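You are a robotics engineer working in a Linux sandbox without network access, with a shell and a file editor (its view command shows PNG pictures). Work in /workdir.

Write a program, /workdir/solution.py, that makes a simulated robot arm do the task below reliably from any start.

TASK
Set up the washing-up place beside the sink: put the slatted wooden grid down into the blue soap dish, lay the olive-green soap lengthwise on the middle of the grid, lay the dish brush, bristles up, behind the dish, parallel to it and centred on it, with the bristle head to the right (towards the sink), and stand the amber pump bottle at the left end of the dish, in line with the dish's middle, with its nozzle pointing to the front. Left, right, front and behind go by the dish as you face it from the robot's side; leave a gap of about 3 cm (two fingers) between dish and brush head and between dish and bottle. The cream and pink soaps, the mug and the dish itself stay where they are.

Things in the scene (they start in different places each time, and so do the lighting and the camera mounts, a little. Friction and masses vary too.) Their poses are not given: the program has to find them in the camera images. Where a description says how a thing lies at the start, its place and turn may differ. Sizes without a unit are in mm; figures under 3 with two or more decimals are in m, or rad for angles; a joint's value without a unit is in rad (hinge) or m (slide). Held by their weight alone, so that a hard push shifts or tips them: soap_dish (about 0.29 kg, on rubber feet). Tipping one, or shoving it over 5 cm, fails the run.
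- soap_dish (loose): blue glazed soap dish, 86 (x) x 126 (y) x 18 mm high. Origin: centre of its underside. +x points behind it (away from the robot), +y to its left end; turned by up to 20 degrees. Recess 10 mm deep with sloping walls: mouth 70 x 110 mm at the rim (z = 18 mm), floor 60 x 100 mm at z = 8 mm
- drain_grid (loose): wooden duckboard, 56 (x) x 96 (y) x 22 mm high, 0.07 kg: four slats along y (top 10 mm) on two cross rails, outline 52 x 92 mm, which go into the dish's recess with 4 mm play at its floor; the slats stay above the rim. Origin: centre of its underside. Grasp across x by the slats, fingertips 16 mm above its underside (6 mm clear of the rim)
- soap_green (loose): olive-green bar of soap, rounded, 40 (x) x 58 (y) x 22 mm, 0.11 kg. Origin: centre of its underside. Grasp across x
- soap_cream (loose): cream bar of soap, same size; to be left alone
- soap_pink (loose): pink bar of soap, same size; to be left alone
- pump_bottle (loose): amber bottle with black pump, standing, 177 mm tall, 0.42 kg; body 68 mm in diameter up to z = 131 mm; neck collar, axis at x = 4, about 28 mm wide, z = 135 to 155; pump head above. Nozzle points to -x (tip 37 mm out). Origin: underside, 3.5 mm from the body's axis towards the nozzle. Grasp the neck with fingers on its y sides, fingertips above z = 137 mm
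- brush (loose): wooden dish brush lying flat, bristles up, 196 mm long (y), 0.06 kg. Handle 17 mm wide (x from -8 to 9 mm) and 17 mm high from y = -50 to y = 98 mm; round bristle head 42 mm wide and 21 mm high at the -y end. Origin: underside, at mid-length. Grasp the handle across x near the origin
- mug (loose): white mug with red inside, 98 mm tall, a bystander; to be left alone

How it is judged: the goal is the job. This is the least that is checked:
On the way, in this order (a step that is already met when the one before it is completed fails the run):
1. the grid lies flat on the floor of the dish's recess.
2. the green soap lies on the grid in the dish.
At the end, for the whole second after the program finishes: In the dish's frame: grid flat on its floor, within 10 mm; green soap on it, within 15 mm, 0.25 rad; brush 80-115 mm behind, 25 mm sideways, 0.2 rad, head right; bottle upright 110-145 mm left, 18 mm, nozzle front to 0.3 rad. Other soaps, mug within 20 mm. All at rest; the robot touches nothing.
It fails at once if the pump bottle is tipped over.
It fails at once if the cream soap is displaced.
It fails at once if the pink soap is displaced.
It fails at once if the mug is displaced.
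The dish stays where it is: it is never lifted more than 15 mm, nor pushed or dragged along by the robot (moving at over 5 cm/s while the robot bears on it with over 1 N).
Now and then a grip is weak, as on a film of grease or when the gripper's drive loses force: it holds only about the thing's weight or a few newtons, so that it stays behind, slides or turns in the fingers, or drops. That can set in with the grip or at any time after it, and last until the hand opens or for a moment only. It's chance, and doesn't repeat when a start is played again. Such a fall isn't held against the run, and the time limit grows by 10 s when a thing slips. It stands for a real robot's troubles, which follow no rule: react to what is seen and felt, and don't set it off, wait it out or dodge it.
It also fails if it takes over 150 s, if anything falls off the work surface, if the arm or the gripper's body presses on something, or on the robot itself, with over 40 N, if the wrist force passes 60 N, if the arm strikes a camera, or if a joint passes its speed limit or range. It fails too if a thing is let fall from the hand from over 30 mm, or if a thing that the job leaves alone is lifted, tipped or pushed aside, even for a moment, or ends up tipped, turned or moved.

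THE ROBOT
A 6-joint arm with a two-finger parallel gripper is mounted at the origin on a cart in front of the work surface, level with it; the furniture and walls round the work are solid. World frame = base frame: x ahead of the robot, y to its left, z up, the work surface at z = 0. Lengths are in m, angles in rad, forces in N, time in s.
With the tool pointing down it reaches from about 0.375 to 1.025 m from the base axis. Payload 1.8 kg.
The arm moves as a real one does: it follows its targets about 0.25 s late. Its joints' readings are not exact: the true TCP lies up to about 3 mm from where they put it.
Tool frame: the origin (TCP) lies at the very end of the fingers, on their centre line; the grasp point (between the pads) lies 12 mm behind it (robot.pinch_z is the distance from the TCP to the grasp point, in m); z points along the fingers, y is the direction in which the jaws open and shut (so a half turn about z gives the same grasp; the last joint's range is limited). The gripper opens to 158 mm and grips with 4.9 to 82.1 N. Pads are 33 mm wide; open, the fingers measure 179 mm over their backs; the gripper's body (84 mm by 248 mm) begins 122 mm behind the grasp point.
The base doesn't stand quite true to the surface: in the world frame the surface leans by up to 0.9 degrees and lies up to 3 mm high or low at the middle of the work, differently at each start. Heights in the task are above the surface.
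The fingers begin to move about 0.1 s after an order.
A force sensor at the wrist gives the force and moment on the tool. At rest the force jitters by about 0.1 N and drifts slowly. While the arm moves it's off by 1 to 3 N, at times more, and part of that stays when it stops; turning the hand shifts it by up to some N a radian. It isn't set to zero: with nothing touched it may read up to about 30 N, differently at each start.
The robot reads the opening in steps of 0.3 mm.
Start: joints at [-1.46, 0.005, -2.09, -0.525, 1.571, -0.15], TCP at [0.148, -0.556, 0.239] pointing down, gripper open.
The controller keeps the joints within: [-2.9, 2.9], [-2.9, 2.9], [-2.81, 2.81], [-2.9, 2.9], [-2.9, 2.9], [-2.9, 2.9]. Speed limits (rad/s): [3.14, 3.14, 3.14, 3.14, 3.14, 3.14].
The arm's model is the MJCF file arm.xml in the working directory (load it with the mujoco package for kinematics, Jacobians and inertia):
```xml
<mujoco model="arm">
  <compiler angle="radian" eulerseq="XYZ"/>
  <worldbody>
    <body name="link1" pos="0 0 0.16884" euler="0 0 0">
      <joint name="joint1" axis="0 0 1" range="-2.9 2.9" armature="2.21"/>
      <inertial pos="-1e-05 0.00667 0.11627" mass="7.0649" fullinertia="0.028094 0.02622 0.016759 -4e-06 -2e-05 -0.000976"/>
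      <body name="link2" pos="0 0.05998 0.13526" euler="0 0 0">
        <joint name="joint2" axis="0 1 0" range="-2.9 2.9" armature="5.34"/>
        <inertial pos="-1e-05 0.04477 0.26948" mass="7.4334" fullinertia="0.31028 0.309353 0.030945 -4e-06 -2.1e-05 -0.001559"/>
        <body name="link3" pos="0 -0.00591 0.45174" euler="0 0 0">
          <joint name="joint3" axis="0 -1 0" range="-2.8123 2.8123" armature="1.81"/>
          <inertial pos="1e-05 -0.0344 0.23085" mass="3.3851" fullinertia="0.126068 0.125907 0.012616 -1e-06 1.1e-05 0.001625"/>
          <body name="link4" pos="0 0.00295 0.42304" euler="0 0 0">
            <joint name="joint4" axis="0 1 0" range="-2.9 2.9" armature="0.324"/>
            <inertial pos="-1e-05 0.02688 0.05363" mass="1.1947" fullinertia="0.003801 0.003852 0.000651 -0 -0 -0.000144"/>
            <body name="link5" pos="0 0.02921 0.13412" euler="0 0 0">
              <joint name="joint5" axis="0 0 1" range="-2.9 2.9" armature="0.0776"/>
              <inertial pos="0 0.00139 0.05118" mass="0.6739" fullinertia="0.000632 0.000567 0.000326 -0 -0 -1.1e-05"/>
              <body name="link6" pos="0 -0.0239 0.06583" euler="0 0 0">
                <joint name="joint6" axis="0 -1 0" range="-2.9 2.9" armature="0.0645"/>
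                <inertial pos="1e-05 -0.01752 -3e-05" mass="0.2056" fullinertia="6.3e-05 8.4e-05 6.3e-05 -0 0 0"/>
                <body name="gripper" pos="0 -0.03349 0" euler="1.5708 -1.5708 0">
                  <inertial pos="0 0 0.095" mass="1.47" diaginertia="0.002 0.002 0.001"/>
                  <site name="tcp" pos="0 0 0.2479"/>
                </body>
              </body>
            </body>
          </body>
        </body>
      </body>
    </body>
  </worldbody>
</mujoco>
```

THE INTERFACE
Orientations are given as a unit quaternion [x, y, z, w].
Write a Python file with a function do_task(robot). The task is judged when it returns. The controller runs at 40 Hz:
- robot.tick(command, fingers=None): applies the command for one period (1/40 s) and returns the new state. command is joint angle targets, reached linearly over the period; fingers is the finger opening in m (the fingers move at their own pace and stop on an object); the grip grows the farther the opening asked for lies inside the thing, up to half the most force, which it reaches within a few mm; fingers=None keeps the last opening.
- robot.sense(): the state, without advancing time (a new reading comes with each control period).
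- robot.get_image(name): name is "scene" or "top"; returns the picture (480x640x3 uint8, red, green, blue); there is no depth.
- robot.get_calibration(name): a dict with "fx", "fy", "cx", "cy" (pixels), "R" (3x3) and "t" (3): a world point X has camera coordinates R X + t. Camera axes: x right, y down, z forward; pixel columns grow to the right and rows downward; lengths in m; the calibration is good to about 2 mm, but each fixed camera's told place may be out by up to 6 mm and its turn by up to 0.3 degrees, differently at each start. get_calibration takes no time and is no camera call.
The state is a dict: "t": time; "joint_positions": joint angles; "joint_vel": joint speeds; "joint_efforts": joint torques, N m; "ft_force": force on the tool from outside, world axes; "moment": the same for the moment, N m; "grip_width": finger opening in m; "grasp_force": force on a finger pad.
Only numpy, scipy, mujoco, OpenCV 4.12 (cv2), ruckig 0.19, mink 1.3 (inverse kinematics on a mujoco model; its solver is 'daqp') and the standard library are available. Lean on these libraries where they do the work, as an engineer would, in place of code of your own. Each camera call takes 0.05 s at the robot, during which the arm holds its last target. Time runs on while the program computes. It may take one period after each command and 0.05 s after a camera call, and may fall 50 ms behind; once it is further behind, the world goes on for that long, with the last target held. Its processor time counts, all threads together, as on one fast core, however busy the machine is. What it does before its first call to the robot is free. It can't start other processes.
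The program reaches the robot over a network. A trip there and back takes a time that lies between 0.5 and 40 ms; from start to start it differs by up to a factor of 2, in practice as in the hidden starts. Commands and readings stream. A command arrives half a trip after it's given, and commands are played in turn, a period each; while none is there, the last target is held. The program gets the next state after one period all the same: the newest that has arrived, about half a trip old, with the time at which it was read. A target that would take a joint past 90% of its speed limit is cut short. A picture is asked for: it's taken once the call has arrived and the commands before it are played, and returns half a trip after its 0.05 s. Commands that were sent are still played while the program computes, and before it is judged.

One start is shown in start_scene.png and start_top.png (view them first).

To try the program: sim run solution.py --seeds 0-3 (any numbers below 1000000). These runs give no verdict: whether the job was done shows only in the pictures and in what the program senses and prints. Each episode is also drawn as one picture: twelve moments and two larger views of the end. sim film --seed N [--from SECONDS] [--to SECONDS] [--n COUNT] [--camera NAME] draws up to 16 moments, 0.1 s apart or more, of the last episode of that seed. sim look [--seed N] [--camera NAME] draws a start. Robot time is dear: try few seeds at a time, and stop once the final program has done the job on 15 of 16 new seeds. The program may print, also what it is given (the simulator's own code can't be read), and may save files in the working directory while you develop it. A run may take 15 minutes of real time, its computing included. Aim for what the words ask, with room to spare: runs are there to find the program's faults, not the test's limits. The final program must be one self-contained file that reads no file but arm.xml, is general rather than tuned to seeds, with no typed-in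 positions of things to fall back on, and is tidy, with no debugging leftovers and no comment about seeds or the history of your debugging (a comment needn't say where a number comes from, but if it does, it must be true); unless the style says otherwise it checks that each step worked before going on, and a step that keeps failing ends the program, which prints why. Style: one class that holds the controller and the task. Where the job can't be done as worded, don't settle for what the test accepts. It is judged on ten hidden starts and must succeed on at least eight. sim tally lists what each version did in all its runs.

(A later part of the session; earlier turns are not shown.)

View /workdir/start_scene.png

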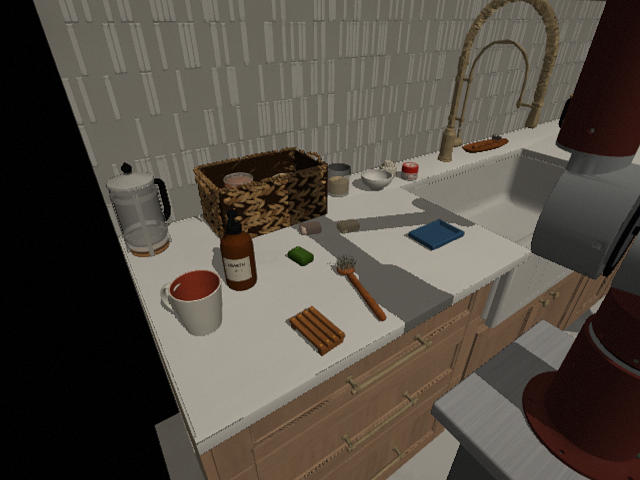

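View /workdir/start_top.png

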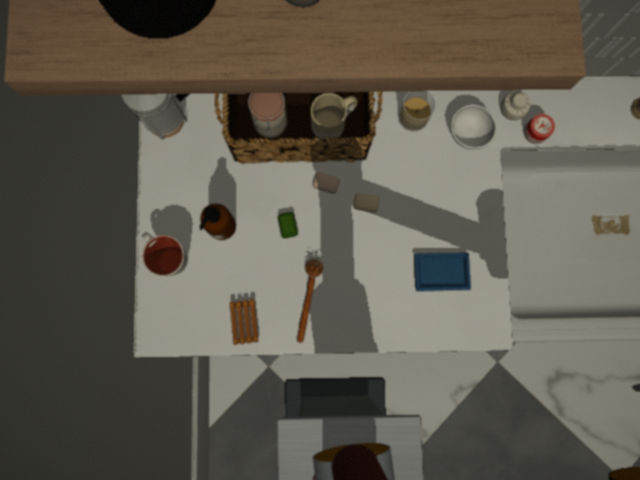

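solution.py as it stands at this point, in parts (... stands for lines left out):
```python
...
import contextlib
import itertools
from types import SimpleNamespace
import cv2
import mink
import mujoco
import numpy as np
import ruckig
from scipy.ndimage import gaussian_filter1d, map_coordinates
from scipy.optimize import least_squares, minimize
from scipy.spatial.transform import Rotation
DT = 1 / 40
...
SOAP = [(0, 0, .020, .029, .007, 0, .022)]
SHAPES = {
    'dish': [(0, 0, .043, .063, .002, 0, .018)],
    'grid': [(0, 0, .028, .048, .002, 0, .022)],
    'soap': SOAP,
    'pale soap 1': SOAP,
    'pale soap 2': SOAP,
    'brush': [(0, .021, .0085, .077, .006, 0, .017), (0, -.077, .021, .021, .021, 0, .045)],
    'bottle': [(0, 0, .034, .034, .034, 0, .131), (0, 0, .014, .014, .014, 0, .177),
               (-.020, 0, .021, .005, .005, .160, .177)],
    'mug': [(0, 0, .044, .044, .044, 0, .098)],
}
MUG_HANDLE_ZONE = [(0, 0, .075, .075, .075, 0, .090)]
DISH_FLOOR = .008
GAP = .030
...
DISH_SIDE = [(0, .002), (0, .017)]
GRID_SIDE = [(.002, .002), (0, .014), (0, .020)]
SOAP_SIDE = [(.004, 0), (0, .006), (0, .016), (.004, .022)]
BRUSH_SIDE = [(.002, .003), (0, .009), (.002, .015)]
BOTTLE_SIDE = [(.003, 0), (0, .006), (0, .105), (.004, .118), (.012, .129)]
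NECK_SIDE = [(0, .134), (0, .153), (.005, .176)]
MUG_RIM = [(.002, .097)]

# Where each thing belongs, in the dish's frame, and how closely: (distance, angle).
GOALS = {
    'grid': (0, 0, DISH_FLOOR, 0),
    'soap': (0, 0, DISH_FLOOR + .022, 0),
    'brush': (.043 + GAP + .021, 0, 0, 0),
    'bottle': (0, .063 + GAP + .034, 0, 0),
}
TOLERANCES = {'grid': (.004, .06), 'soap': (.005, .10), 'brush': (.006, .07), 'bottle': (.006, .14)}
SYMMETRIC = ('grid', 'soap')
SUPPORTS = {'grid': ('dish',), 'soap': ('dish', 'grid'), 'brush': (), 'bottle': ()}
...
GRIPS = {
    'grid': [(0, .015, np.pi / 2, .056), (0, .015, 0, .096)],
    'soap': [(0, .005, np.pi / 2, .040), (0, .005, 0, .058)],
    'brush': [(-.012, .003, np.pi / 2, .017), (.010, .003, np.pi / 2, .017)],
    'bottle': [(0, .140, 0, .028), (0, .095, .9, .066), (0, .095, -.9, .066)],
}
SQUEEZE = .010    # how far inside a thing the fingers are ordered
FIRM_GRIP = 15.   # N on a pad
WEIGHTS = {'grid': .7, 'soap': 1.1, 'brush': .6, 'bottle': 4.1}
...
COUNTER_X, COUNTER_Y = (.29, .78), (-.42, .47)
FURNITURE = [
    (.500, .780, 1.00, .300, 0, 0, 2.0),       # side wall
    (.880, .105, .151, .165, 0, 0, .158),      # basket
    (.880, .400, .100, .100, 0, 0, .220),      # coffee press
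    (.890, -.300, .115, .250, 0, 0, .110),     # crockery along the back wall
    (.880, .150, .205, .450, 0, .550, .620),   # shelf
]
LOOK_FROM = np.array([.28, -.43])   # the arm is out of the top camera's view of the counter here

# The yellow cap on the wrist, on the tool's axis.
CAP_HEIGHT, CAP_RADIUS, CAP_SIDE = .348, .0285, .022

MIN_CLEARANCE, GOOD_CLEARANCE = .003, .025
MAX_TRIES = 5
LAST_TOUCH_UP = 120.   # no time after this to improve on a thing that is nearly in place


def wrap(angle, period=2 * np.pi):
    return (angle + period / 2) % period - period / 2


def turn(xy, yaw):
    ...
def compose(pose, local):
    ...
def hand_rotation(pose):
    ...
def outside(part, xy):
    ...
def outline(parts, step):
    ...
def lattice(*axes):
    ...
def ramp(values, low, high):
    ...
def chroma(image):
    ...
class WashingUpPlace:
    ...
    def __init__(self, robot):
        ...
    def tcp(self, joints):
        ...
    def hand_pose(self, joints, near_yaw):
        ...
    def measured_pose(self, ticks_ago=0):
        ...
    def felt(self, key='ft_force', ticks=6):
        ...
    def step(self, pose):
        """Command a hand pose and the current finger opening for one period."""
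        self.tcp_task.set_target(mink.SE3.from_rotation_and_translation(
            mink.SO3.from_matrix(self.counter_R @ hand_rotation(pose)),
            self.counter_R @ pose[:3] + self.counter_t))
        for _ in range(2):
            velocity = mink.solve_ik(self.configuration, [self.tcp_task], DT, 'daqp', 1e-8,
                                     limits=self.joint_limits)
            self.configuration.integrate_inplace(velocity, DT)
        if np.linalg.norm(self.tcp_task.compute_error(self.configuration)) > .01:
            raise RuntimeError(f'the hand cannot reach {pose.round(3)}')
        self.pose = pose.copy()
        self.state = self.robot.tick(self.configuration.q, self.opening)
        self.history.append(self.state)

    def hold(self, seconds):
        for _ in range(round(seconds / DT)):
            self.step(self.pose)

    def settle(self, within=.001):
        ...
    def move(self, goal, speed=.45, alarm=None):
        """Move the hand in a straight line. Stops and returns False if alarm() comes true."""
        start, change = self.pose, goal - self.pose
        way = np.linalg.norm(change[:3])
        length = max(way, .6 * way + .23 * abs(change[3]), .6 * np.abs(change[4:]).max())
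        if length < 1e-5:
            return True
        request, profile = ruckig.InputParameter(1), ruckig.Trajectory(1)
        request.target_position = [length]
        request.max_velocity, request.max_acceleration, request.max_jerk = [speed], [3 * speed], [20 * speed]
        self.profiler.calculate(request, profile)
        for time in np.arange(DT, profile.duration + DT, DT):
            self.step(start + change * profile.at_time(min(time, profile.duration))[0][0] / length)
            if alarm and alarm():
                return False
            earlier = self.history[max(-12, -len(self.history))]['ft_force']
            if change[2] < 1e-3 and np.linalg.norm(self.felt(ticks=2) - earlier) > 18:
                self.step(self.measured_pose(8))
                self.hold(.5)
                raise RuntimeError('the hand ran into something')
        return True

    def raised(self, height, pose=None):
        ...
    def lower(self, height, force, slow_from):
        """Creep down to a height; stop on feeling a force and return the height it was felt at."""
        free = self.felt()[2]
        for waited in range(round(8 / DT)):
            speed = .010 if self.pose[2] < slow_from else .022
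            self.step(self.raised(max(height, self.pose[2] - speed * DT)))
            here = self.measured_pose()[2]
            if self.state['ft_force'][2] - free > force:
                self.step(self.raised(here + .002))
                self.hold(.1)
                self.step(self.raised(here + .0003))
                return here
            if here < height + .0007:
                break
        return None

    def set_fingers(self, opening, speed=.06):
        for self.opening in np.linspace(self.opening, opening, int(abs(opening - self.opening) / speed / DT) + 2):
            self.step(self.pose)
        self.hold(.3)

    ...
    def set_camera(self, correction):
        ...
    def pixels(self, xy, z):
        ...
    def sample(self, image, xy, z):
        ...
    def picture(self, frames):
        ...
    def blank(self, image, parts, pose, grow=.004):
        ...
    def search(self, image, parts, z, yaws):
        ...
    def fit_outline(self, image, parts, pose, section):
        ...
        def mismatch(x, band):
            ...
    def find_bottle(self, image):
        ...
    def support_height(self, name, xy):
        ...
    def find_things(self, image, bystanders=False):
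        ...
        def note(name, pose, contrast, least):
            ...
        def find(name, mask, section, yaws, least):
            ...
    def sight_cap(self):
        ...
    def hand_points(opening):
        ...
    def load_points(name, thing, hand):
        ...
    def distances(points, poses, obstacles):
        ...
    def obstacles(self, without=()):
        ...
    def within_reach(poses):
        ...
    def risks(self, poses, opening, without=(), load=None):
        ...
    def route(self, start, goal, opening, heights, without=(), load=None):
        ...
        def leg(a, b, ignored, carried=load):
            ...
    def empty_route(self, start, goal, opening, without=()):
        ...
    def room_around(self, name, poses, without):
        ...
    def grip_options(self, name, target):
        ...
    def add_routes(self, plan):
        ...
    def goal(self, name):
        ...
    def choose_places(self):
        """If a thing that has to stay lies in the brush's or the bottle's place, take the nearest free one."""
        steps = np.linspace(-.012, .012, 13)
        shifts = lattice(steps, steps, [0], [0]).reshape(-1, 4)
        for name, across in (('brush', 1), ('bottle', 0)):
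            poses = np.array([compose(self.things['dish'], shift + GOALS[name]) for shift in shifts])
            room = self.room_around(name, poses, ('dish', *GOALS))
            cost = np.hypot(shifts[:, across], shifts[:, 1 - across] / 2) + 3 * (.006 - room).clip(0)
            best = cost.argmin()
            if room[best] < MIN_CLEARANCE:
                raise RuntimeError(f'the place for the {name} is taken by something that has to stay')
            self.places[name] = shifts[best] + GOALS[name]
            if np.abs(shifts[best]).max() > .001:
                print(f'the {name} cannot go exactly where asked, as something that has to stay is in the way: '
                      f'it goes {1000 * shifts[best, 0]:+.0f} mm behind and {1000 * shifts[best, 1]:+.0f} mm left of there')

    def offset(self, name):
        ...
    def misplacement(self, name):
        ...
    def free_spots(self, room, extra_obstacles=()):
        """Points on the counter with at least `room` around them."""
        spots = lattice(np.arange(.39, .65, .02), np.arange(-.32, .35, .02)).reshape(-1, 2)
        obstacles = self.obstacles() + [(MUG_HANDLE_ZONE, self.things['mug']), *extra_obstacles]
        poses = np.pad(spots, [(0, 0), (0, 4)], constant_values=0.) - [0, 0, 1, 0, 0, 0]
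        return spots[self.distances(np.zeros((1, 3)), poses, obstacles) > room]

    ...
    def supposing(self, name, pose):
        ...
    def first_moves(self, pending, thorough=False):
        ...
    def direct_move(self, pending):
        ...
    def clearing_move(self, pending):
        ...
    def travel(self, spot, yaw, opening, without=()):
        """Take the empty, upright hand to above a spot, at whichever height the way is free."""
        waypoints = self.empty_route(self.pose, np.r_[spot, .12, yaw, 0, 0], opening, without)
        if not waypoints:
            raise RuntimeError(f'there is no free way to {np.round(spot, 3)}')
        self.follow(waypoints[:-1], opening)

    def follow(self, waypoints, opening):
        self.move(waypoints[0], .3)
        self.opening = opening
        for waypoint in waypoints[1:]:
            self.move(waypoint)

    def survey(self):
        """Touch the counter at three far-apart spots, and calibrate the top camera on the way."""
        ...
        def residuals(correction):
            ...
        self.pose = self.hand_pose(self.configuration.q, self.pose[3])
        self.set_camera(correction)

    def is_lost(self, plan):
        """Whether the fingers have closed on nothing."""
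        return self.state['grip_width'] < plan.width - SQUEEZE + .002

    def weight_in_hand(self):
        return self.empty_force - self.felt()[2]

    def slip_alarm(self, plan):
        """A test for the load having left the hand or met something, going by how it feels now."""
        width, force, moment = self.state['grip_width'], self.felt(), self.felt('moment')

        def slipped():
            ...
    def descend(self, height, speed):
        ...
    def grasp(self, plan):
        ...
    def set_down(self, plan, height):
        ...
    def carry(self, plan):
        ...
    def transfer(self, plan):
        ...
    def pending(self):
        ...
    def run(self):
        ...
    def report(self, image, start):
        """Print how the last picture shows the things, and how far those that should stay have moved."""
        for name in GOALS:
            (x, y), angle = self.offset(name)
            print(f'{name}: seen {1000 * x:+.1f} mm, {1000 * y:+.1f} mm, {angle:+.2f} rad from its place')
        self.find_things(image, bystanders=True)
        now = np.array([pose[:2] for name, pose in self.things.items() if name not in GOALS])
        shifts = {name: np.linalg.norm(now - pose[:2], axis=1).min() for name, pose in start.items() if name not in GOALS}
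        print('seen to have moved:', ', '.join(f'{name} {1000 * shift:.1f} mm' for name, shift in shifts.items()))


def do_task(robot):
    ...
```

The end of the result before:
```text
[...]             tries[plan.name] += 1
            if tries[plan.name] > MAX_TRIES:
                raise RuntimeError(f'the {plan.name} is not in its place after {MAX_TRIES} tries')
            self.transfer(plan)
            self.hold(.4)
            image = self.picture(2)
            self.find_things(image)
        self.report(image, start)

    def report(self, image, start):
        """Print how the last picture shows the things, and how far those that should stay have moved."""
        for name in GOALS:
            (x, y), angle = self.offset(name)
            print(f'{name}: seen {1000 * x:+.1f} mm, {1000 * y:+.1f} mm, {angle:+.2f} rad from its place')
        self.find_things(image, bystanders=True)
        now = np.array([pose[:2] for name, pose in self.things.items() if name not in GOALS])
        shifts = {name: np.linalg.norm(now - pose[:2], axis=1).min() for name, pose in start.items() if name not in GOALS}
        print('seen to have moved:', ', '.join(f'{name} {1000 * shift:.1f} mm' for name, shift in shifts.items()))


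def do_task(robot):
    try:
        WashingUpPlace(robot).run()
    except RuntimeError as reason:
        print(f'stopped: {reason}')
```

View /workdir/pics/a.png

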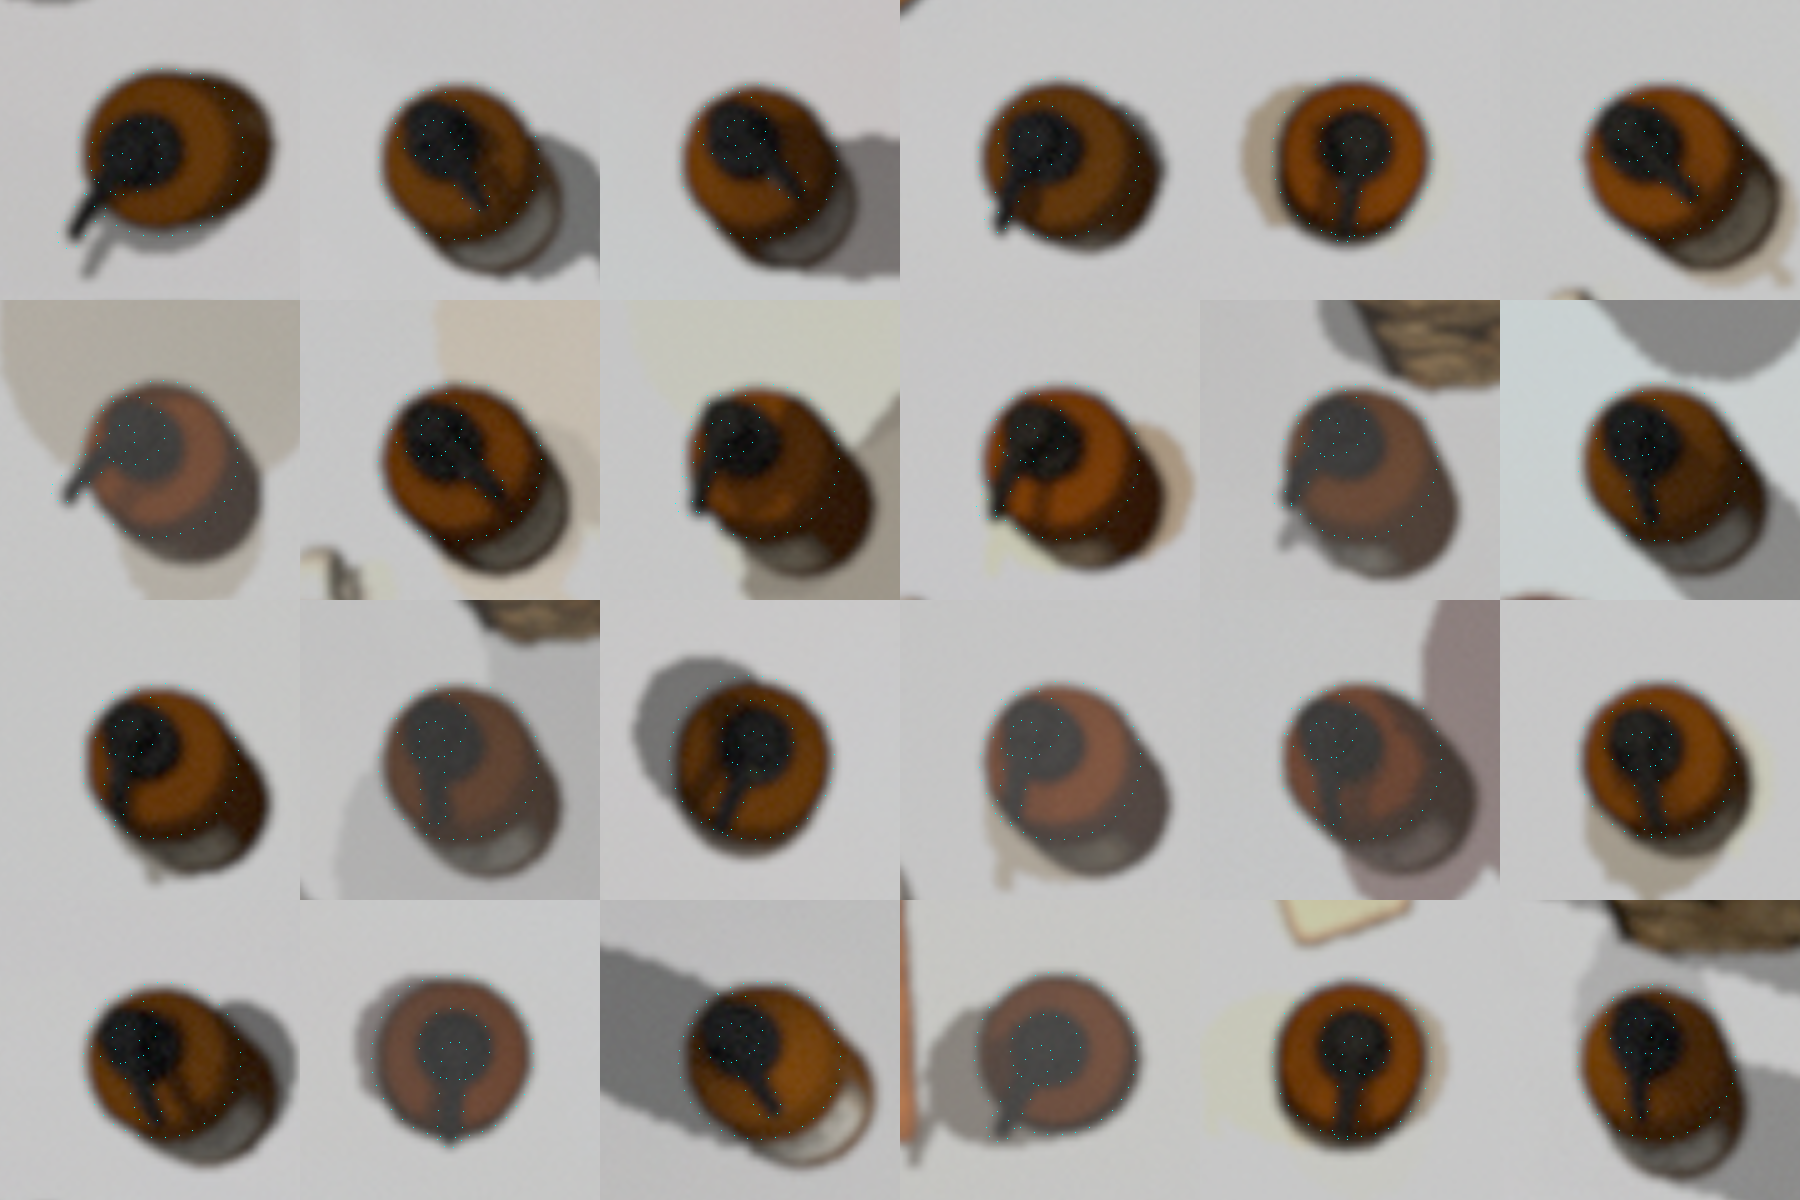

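```bash
cd /workdir; python - <<'E'
s=open('solution.py').read()
def rep(a,b):
    global s
    assert s.count(a)==1,a
    s=s.replace(a,b)
rep("for waited in range","for _ in range")
rep('''            earlier = self.history[max(-12''','''            # A jump in the force is a collision, unless the hand is rising from a contact.
            earlier = self.history[max(-12''')
rep('''        poses = np.pad(spots, [(0, 0), (0, 4)], constant_values=0.) - [0, 0, 1, 0, 0, 0]
        return spots[self.distances(np.zeros((1, 3)), poses, obstacles) > room]
''','''        return spots[self.distances(np.zeros((1, 3)), np.pad(spots, [(0, 0), (0, 4)]), obstacles) > room]
''')
rep('''                print(f'the {name} cannot go exactly where asked, as something that has to stay is in the way: '
                      f'it goes {1000 * shifts[best, 0]:+.0f} mm behind and {1000 * shifts[best, 1]:+.0f} mm left of there')
''','''                behind, left = 1000 * shifts[best, :2]
                print(f'the {name} cannot go exactly where asked, as something that has to stay is in the way: '
                      f'it goes {behind:+.0f} mm behind and {left:+.0f} mm left of there')
''')
rep('''        shifts = {name: np.linalg.norm(now - pose[:2], axis=1).min() for name, pose in start.items() if name not in GOALS}
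''','''        shifts = {name: np.linalg.norm(now - pose[:2], axis=1).min()
                  for name, pose in start.items() if name not in GOALS}
''')
rep('''        for self.opening in np.linspace(self.opening, opening, int(abs(opening - self.opening) / speed / DT) + 2):
            self.step(self.pose)
''','''        for between in np.linspace(self.opening, opening, int(abs(opening - self.opening) / speed / DT) + 2):
            self.opening = between
            self.step(self.pose)
''')
rep("# Where each thing belongs, in the dish's frame, and how closely: (distance, angle).","# Where each thing belongs, as a pose in the dish's frame, and how closely: (distance, angle).")
rep("LAST_TOUCH_UP = 120.   # no time after this to improve on a thing that is nearly in place","LAST_TOUCH_UP = 120.   # s; later there is no time to improve on a thing that is nearly in place")
rep('''    def follow(self, waypoints, opening):
''','''    def follow(self, waypoints, opening):
        """Follow waypoints with the empty hand, changing the opening only once it is up."""
''')
rep('''    def weight_in_hand(self):
''','''    def weight_in_hand(self):
        """The extra load on the wrist since just before the grip."""
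''')
open('solution.py','w').write(s)
E
awk 'length>120{print FILENAME": "FNR}' solution.py; sed -n 335,615p solution.py; OMP_NUM_THREADS=1 python kin.py | grep -c FAIL
```

```bash
cd /workdir; sim run solution.py --seeds 1000-1003
```

```text
solution.py: 573

        `section` lists (inset, height) pairs of the shape's side. Returns pose and edge contrast.
        """
        points, normals = outline(parts, .003)
        inset, height = np.array(section).T
        lean = (pose[:2] - self.camera_at[:2]) / (self.camera_at[2] - pose[2] - height.max())
        outermost = np.argmax(np.outer(turn(normals, pose[3]) @ lean, height) - inset, axis=1)
        points, z = points - inset[outermost, None] * normals, pose[2] + height[outermost]
        is_round = parts[0][2] == parts[0][3]
        per_metre = 0 if is_round else 1 / np.linalg.norm(points, axis=1).max()

        def mismatch(x, band):
            """x: shift in x and y, turn (as a length at the tip), and swelling of the blurred mask."""
            across = x[3] + band * np.array([-1, -.5, .5, 1])
            xy = turn(points + np.multiply.outer(across, normals), pose[3] + x[2] * per_metre)
            edge = self.sample(image, pose[:2] + x[:2] + xy, z).mean(1) @ [.5, .5, -.5, -.5]
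            return (x[3] / .02) ** 2 - edge

        x = np.zeros(4)
        for band in (.008, .004):
            fit = minimize(mismatch, x, args=(band,), method='Nelder-Mead', options=dict(
                initial_simplex=x + np.vstack([np.zeros(4), np.eye(4) * band / 2]), xatol=1e-4, fatol=1., maxfev=250))
            x = fit.x
        return pose + [x[0], x[1], 0, x[2] * per_metre], -fit.fun

    def find_bottle(self, image):
        """The bottle's pose, and how clearly it shows: the darkest amber spot with a neck and a nozzle."""
        red, _, blue = chroma(image)
        brightest = image.max(2)
        dark, amber = ramp(-brightest, -.8, 0), ramp(red - blue, .08, .2)
        body = np.maximum(amber, ramp(-brightest, -.45, -.3))
        black = ramp(blue - red - .8 * brightest, -.9, -.1)
        for mask in (dark, amber):
            self.blank(mask, FURNITURE[1:4], np.zeros(4))
        xy = lattice(np.arange(*COUNTER_X, .004), np.arange(*COUNTER_Y, .004))
        dark, amber = (cv2.GaussianBlur(self.sample(mask, xy, .14), (0, 0), 4) for mask in (dark, amber))
        score = (dark * ramp(amber, .02, .12))[8:-8, 24:-12]   # the wall and the sink are dark too
        xy = xy[8:-8, 24:-12]

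        yaws = np.radians(np.arange(-180, 180, 1.5))
        nozzles = turn(lattice(np.linspace(-.038, -.017, 12), [-.006, 0, .006]), yaws[:, None, None])
        candidates = []
        for _ in range(2):
            pose = np.r_[xy[np.unravel_index(score.argmax(), score.shape)], 0, 0]
            score[np.linalg.norm(xy - pose[:2], axis=2) < .06] = 0
            pose, body_contrast = self.fit_outline(body, SHAPES['bottle'][:1], pose, BOTTLE_SIDE)
            neck, neck_contrast = self.fit_outline(black, SHAPES['bottle'][1:2], pose, NECK_SIDE)
            pose = (pose + neck) / 2
            left, middle, right = self.sample(black, pose[:2] + nozzles,
                                              np.linspace(.163, .171, 12)[:, None]).transpose(2, 0, 1)
            ridge = gaussian_filter1d((middle - np.maximum(left, right)).clip(-.3, .3).mean(1), 2, mode='wrap')
            pose[3] = yaws[ridge.argmax()]
            candidates.append((pose, min(body_contrast, 1.5 * neck_contrast, 4 * ridge.max())))
        return max(candidates, key=lambda candidate: candidate[1])

    def support_height(self, name, xy):
        """The height of what lies under a point, of the things that `name` can lie on."""
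        height = 0.
        for support in SUPPORTS.get(name, ()):
            pose = self.things[support]
            if outside(SHAPES[support][0], turn(xy - pose[:2], -pose[3])) < 0:
                height = DISH_FLOOR if support == 'dish' else pose[2] + SHAPES[support][0][6]
        return height

    def find_things(self, image, bystanders=False):
        """Update the poses of the things from a top picture."""
        def note(name, pose, contrast, least):
            if contrast < least:
                raise RuntimeError(f'cannot make out the {name} in the top picture')
            self.things[name] = pose

        def find(name, mask, section, yaws, least):
            pose, _ = self.search(mask, SHAPES[name], np.mean(section, axis=0)[1], np.radians(yaws))
            pose[2] = self.support_height(name, pose[:2])
            note(name, *self.fit_outline(mask, SHAPES[name], pose, section), least)

        red, green, blue = chroma(image)
        blues, warm, pale = ramp(blue - red, .02, .18), ramp(red - blue, .09, .26), ramp(red - blue, 0, .25)
        greens = ramp(2 * green - red - blue, .1, .3) * (1 - blues)
        for mask in (warm, pale):
            self.blank(mask, FURNITURE[1:4], np.zeros(4))

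        note('bottle', *self.find_bottle(image), .15)
        self.blank(warm, SHAPES['bottle'], self.things['bottle'], .002)
        if bystanders:
            find('mug', warm, MUG_RIM, [0], .3)
        self.blank(warm, SHAPES['mug'], self.things['mug'], 0)
        find('dish', blues, DISH_SIDE, range(-40, 41, 8), .3)
        find('grid', np.maximum(warm, greens), GRID_SIDE, range(0, 180, 8), .2)
        find('soap', greens, SOAP_SIDE, range(0, 180, 15), .2)
        find('brush', warm * (1 - greens), BRUSH_SIDE, range(0, 360, 5), .2)
        if bystanders:
            # Shadows are tinted like the pale soaps, but are darker.
            pale *= ramp(image[..., 0], 0, 1)
            for name in ('mug', 'bottle', 'grid', 'soap', 'brush'):
                self.blank(pale, SHAPES[name], self.things[name], .008)
            for name in ('pale soap 1', 'pale soap 2'):
                find(name, pale, SOAP_SIDE, range(0, 180, 15), .02)
                self.blank(pale, SOAP, self.things[name], .008)

    def sight_cap(self):
        """Where the joints put the wrist's cap in the world, and the pixel it is seen at."""
        self.settle()
        image = self.picture(1)
        self.hold(2 * DT)
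        position, rotation = self.tcp(self.state['joint_positions'])
        cap = position - CAP_HEIGHT * rotation[:, 2]
        red, green, blue = chroma(image)
        pose, disc = np.r_[cap, 0], [(0, 0, CAP_RADIUS, CAP_RADIUS, CAP_RADIUS)]
        for _ in range(2):
            pose, contrast = self.fit_outline(ramp(green - blue, .08, .24), disc, pose, [(0, 0), (0, -CAP_SIDE)])
        return [(cap, self.pixels(pose[:2], pose[2]))] if contrast > .4 else []

    # ------------------------------------------------------------- planning

    @staticmethod
    def hand_points(opening):
        """Points on the hand's lower and outer surfaces, in the tool frame."""
        across, half = np.linspace(-.0165, .0165, 4), opening / 2
        finger = [(0, 0), (.011, 0), (.011, .025), (.012, .050), (0, .050), (.021, .075), (.021, .100), (.043, .128)]
        points = [(x, side * (half + out), -up) for x in across for side in (-1, 1) for out, up in finger]
        points += [(x, y, -.138) for x in (-.028, 0, .028) for y in np.linspace(-.124, .124, 13)]
        points += [(x, y, -.245) for x in (-.028, .028) for y in (-.124, .124)]
        points += [(x, y, -.127) for x in (-.045, -.066) for y in (-.016, .016)]
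        points += [(.036 * np.cos(a), .036 * np.sin(a), -CAP_HEIGHT) for a in np.arange(8) * np.pi / 4]
        return np.array(points)

    @staticmethod
    def load_points(name, thing, hand):
        """Points on the surface of a thing held with the hand at a pose, in the tool frame."""
        points = [np.r_[thing[:2] + turn(point, thing[3]), thing[2] + z]
                  for part in SHAPES[name] for point in [np.array(part[:2]), *outline([part], .016)[0]]
                  for z in part[5:]]
        return (np.array(points) - hand[:3]) @ hand_rotation(hand)

    @staticmethod
    def distances(points, poses, obstacles):
        """For each hand pose, how far points of the tool frame stay from (parts, pose) obstacles."""
        world = poses[:, None, :3] + points @ hand_rotation(poses).transpose(0, 2, 1)
        least = np.full(len(poses), np.inf)
        for parts, pose in obstacles:
            xy, z = turn(world[..., :2] - pose[:2], -pose[3]), world[..., 2] - pose[2]
            for part in parts:
                vertical = z - part[6] if part[5] == 0 else np.maximum(z - part[6], part[5] - z)
                least = np.minimum(least, np.maximum(outside(part, xy), vertical).min(1))
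        return least

    def obstacles(self, without=()):
        return [(FURNITURE, np.zeros(4))] + [
            (SHAPES[name], pose) for name, pose in self.things.items() if name not in without]

    @staticmethod
    def within_reach(poses):
        """Whether the wrist keeps clear of the shoulder, and the last joint within its range."""
        wrist = poses[:, :3] - .305 * hand_rotation(poses)[..., 2]
        radius = np.hypot(wrist[:, 0], wrist[:, 1])
        last_joint = np.arctan2(wrist[:, 1], wrist[:, 0]) - .086 / radius - poses[:, 3]
        from_shoulder = np.hypot(radius - .2, wrist[:, 2] - .304)   # of the fourth joint
        return (radius > .34) & (from_shoulder > .165) & (np.abs(last_joint) < 2.65)

    def risks(self, poses, opening, without=(), load=None):
        """For each hand pose, a cost of being near things: infinite if it collides or is out of reach."""
        points = self.hand_points(opening) if load is None else np.vstack([self.hand_points(opening), load])
        clearance = self.distances(points, poses, self.obstacles(without))
        doubtful = self.distances(points, poses, [(MUG_HANDLE_ZONE, self.things['mug'])])
        cost = (1 - ramp(clearance, 0, GOOD_CLEARANCE)) ** 2 + (1 - ramp(doubtful, -.03, .01)) ** 2
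        if load is not None:
            # A load that is dropped should not come down on a soap that has to stay where it is.
            columns = [([SOAP[0][:6] + (1.,)], self.things[f'pale soap {k}']) for k in (1, 2)]
            cost += .3 * (1 - ramp(self.distances(load, poses, columns), 0, GOOD_CLEARANCE))
        return np.where((clearance > MIN_CLEARANCE) & self.within_reach(poses), cost, np.inf)

    def route(self, start, goal, opening, heights, without=(), load=None):
        """Waypoints up from `start`, level past the obstacles, and down to `goal`; None if none exist.

        `heights` maps the heights to try to their extra costs. The things in `without` are
        ignored on the way up and down; the first of them, if there is a load, is the load itself.
        """
        def leg(a, b, ignored, carried=load):
            length = max(np.linalg.norm(b[:3] - a[:3]), .12 * abs(b[3] - a[3]), .001)
            return 6 * length * self.risks(np.linspace(a, b, int(length / .012) + 2), opening, ignored, carried).mean()

        vias = lattice(np.arange(.38, .67, .04), np.arange(-.32, .37, .045)).reshape(-1, 2)
        there, onward = np.linalg.norm(vias - start[:2], axis=1), np.linalg.norm(vias - goal[:2], axis=1)
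        detours = [(np.linalg.norm(goal[:2] - start[:2]), None, 0)]
        detours += [(a + b + .15, via, a / (a + b)) for via, a, b in zip(vias, there, onward)]
        options = []
        for height, extra in heights.items():
            top, over = self.raised(height, start), self.raised(height, goal)
            vertical = extra + .5 * (abs(height - start[2]) + abs(height - goal[2]))
            leaving = leg(start, top, without, None)   # a load may rise from beside anything
            if load is None and height >= start[2]:
                leaving = min(leaving, 1.)   # straight up is the way out of any tight spot
            vertical += leaving + leg(over, goal, without)
            options += [(vertical + length, top, over, via, share) for length, via, share in detours]

        best, best_cost = None, 50.
        for tried, (cost, top, over, via, share) in enumerate(sorted(options, key=lambda option: option[0])):
            if cost >= best_cost or tried > (100 if best else 300):
                break
            level = [top, over] if via is None else [top, np.r_[via, (top + share * (over - top))[2:]], over]
            for a, b in zip(level, level[1:]):
                cost += leg(a, b, () if load is None else without[:1]) if cost < best_cost else 0
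            if cost < best_cost:
                best, best_cost = level + [goal], cost
        return best

    def empty_route(self, start, goal, opening, without=()):
        return self.route(start, goal, opening, {.085: 0, .120: 0, .145: 0, .200: 0}, without)

    def room_around(self, name, poses, without):
        """How far a thing would be from the others at each of these poses."""
        body = self.load_points(name, np.zeros(4), np.zeros(6))
        return self.distances(body, np.pad(poses, [(0, 0), (0, 2)]), self.obstacles(without))

    def grip_options(self, name, target):
        """Ways to take a thing and to set it down at a target without collision, the best first."""
        thing, ignored, options = self.things[name], (name, *SUPPORTS[name]), []
        under_soap = name == 'grid' and self.things['soap'][2] > DISH_FLOOR
        if under_soap or self.room_around(name, target[None], ignored)[0] < MIN_CLEARANCE:
            return []
        period = np.pi if name in SYMMETRIC else 2 * np.pi
        swings = wrap(target[3] - thing[3], period) + np.array([0, -period, period])
        pitches = [0] if name == 'bottle' else [0, -.2, .2, -.4, .4, -.55, .55]
        pitch, flip, swing = lattice(pitches, [-np.pi, 0, np.pi], swings).reshape(-1, 3).T

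        for rank, (along, tips, across, width) in enumerate(GRIPS[name]):
            x, y, z, yaw = compose(thing, [0, along, tips, across])
            if thing[2] == DISH_FLOOR:
                z = max(z, .0225)   # the fingertips have to stay above the dish's rim
            picks = np.column_stack(np.broadcast_arrays(x, y, z + .0165 * np.abs(np.sin(pitch)),
                                                        wrap(yaw) + flip, pitch, 0))
            places = picks + np.column_stack(np.broadcast_arrays(0, 0, target[2] - thing[2], swing, 0, 0))
            places[:, :2] = target[:2] + turn(np.array([0, along]), thing[3] + swing)
            opening = width + (.044 if name == 'bottle' else .020)
            costs = .5 * min(rank, 1) + 1.2 * np.abs(pitch) + .03 * np.abs(picks[:, 3]) + .1 * np.abs(swing)
            usable = np.flatnonzero(self.within_reach(picks) & self.within_reach(places))
            if len(usable):
                costs[usable] += self.risks(picks[usable], opening, (name,)) + self.risks(places[usable], opening, ignored)
            options += [SimpleNamespace(name=name, cost=costs[k], pick=picks[k], place=places[k], width=width,
                                        opening=opening, ignored=ignored) for k in usable if costs[k] < np.inf]
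        return sorted(options, key=lambda option: option.cost)

    def add_routes(self, plan):
        """Complete a grip option with the ways to the thing and with it; False if there are none."""
        plan.approach = self.empty_route(self.pose, plan.pick, plan.opening, plan.ignored)
        # The bottle is carried just clear of the counter if it can be, as it would topple after a fall.
        lifts = {.014: 0, .040: .8} if plan.name == 'bottle' else {.050: 0, .072: .2, .115: .5}
        heights = {plan.pick[2] - self.things[plan.name][2] + lift: extra for lift, extra in lifts.items()}
        load = self.load_points(plan.name, self.things[plan.name], plan.pick)
        plan.carry = plan.approach and self.route(plan.pick, plan.place, plan.width, heights, plan.ignored, load)
        return bool(plan.carry)

    def goal(self, name):
        return compose(self.things['dish'], self.places[name])

    def choose_places(self):
        """If a thing that has to stay lies in the brush's or the bottle's place, take the nearest free one."""
        steps = np.linspace(-.012, .012, 13)
        shifts = lattice(steps, steps, [0], [0]).reshape(-1, 4)
        for name, across in (('brush', 1), ('bottle', 0)):
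            poses = np.array([compose(self.things['dish'], shift + GOALS[name]) for shift in shifts])
            room = self.room_around(name, poses, ('dish', *GOALS))
            cost = np.hypot(shifts[:, across], shifts[:, 1 - across] / 2) + 3 * (.006 - room).clip(0)
            best = cost.argmin()
            if room[best] < MIN_CLEARANCE:
                raise RuntimeError(f'the place for the {name} is taken by something that has to stay')
            self.places[name] = shifts[best] + GOALS[name]
            if np.abs(shifts[best]).max() > .001:
                behind, left = 1000 * shifts[best, :2]
                print(f'the {name} cannot go exactly where asked, as something that has to stay is in the way: '
                      f'it goes {behind:+.0f} mm behind and {left:+.0f} mm left of there')

    def offset(self, name):
        """A thing's shift from its place, along the dish's axes, and its turn."""
        pose, goal = self.things[name], self.goal(name)
        return turn(pose[:2] - goal[:2], -goal[3]), wrap(pose[3] - goal[3], np.pi if name in SYMMETRIC else 2 * np.pi)

    def misplacement(self, name):
        """How far a thing is from its place, in multiples of its tolerance."""
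        offset, angle = map(np.abs, self.offset(name))
0
```

```text
seed 1000: ran (94.27 s, 4.14 s of it while the program computed)
  peaks (forces smoothed over 0.04 s; joint_speed as a share of its limit): {'wrist_N': 18.83, 'joint_speed': 0.52}
  printed:
    the bottle cannot go exactly where asked, as something that has to stay is in the way: it goes -2 mm behind and -4 mm left of there
    grid: seen +1.5 mm, -0.5 mm, -0.01 rad from its place
    soap: seen +1.8 mm, +0.9 mm, +0.01 rad from its place
    brush: seen +0.5 mm, +0.8 mm, +0.01 rad from its place
    bottle: seen +1.4 mm, +1.2 mm, +0.05 rad from its place
    seen to have moved: mug 0.0 mm, dish 0.0 mm, pale soap 1 0.8 mm, pale soap 2 0.1 mm
seed 1001: ran (25.18 s, 0.86 s of it while the program computed)
  peaks (forces smoothed over 0.04 s; joint_speed as a share of its limit): {'wrist_N': 21.4, 'joint_speed': 0.26}
  printed:
    stopped: the place for the brush is taken by something that has to stay
seed 1002: ran (106.21 s, 3.73 s of it while the program computed)
  peaks (forces smoothed over 0.04 s; joint_speed as a share of its limit): {'wrist_N': 21.17, 'joint_speed': 0.61}
  printed:
    grid: seen +1.7 mm, -1.2 mm, -0.00 rad from its place
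    soap: seen +1.0 mm, -1.2 mm, +0.01 rad from its place
    brush: seen +0.2 mm, -0.7 mm, +0.01 rad from its place
    bottle: seen +0.1 mm, +0.7 mm, -0.00 rad from its place
    seen to have moved: mug 0.0 mm, dish 0.0 mm, pale soap 1 0.1 mm, pale soap 2 0.2 mm
seed 1003: ran (93.7 s, 2.87 s of it while the program computed)
  peaks (forces smoothed over 0.04 s; joint_speed as a share of its limit): {'wrist_N': 22.83, 'joint_speed': 0.58}
  printed:
    grid: seen +2.2 mm, +0.5 mm, +0.00 rad from its place
    soap: seen +2.6 mm, -1.2 mm, -0.00 rad from its place
    brush: seen +1.3 mm, +1.6 mm, +0.00 rad from its place
    bottle: seen +1.4 mm, +1.7 mm, +0.13 rad from its place
    seen to have moved: mug 0.0 mm, dish 0.1 mm, pale soap 1 0.0 mm, pale soap 2 0.1 mm
seed 1000 drawn, picture: /workdir/pics/film_42_1000.png
seed 1001 drawn, picture: /workdir/pics/film_42_1001.png
seed 1002 drawn, picture: /workdir/pics/film_42_1002.png
seed 1003 drawn, picture: /workdir/pics/film_42_1003.png
4 run
```

View /workdir/pics/film_42_1001.png

View /workdir/pics/film_42_1002.png

View /workdir/pics/film_42_1003.png

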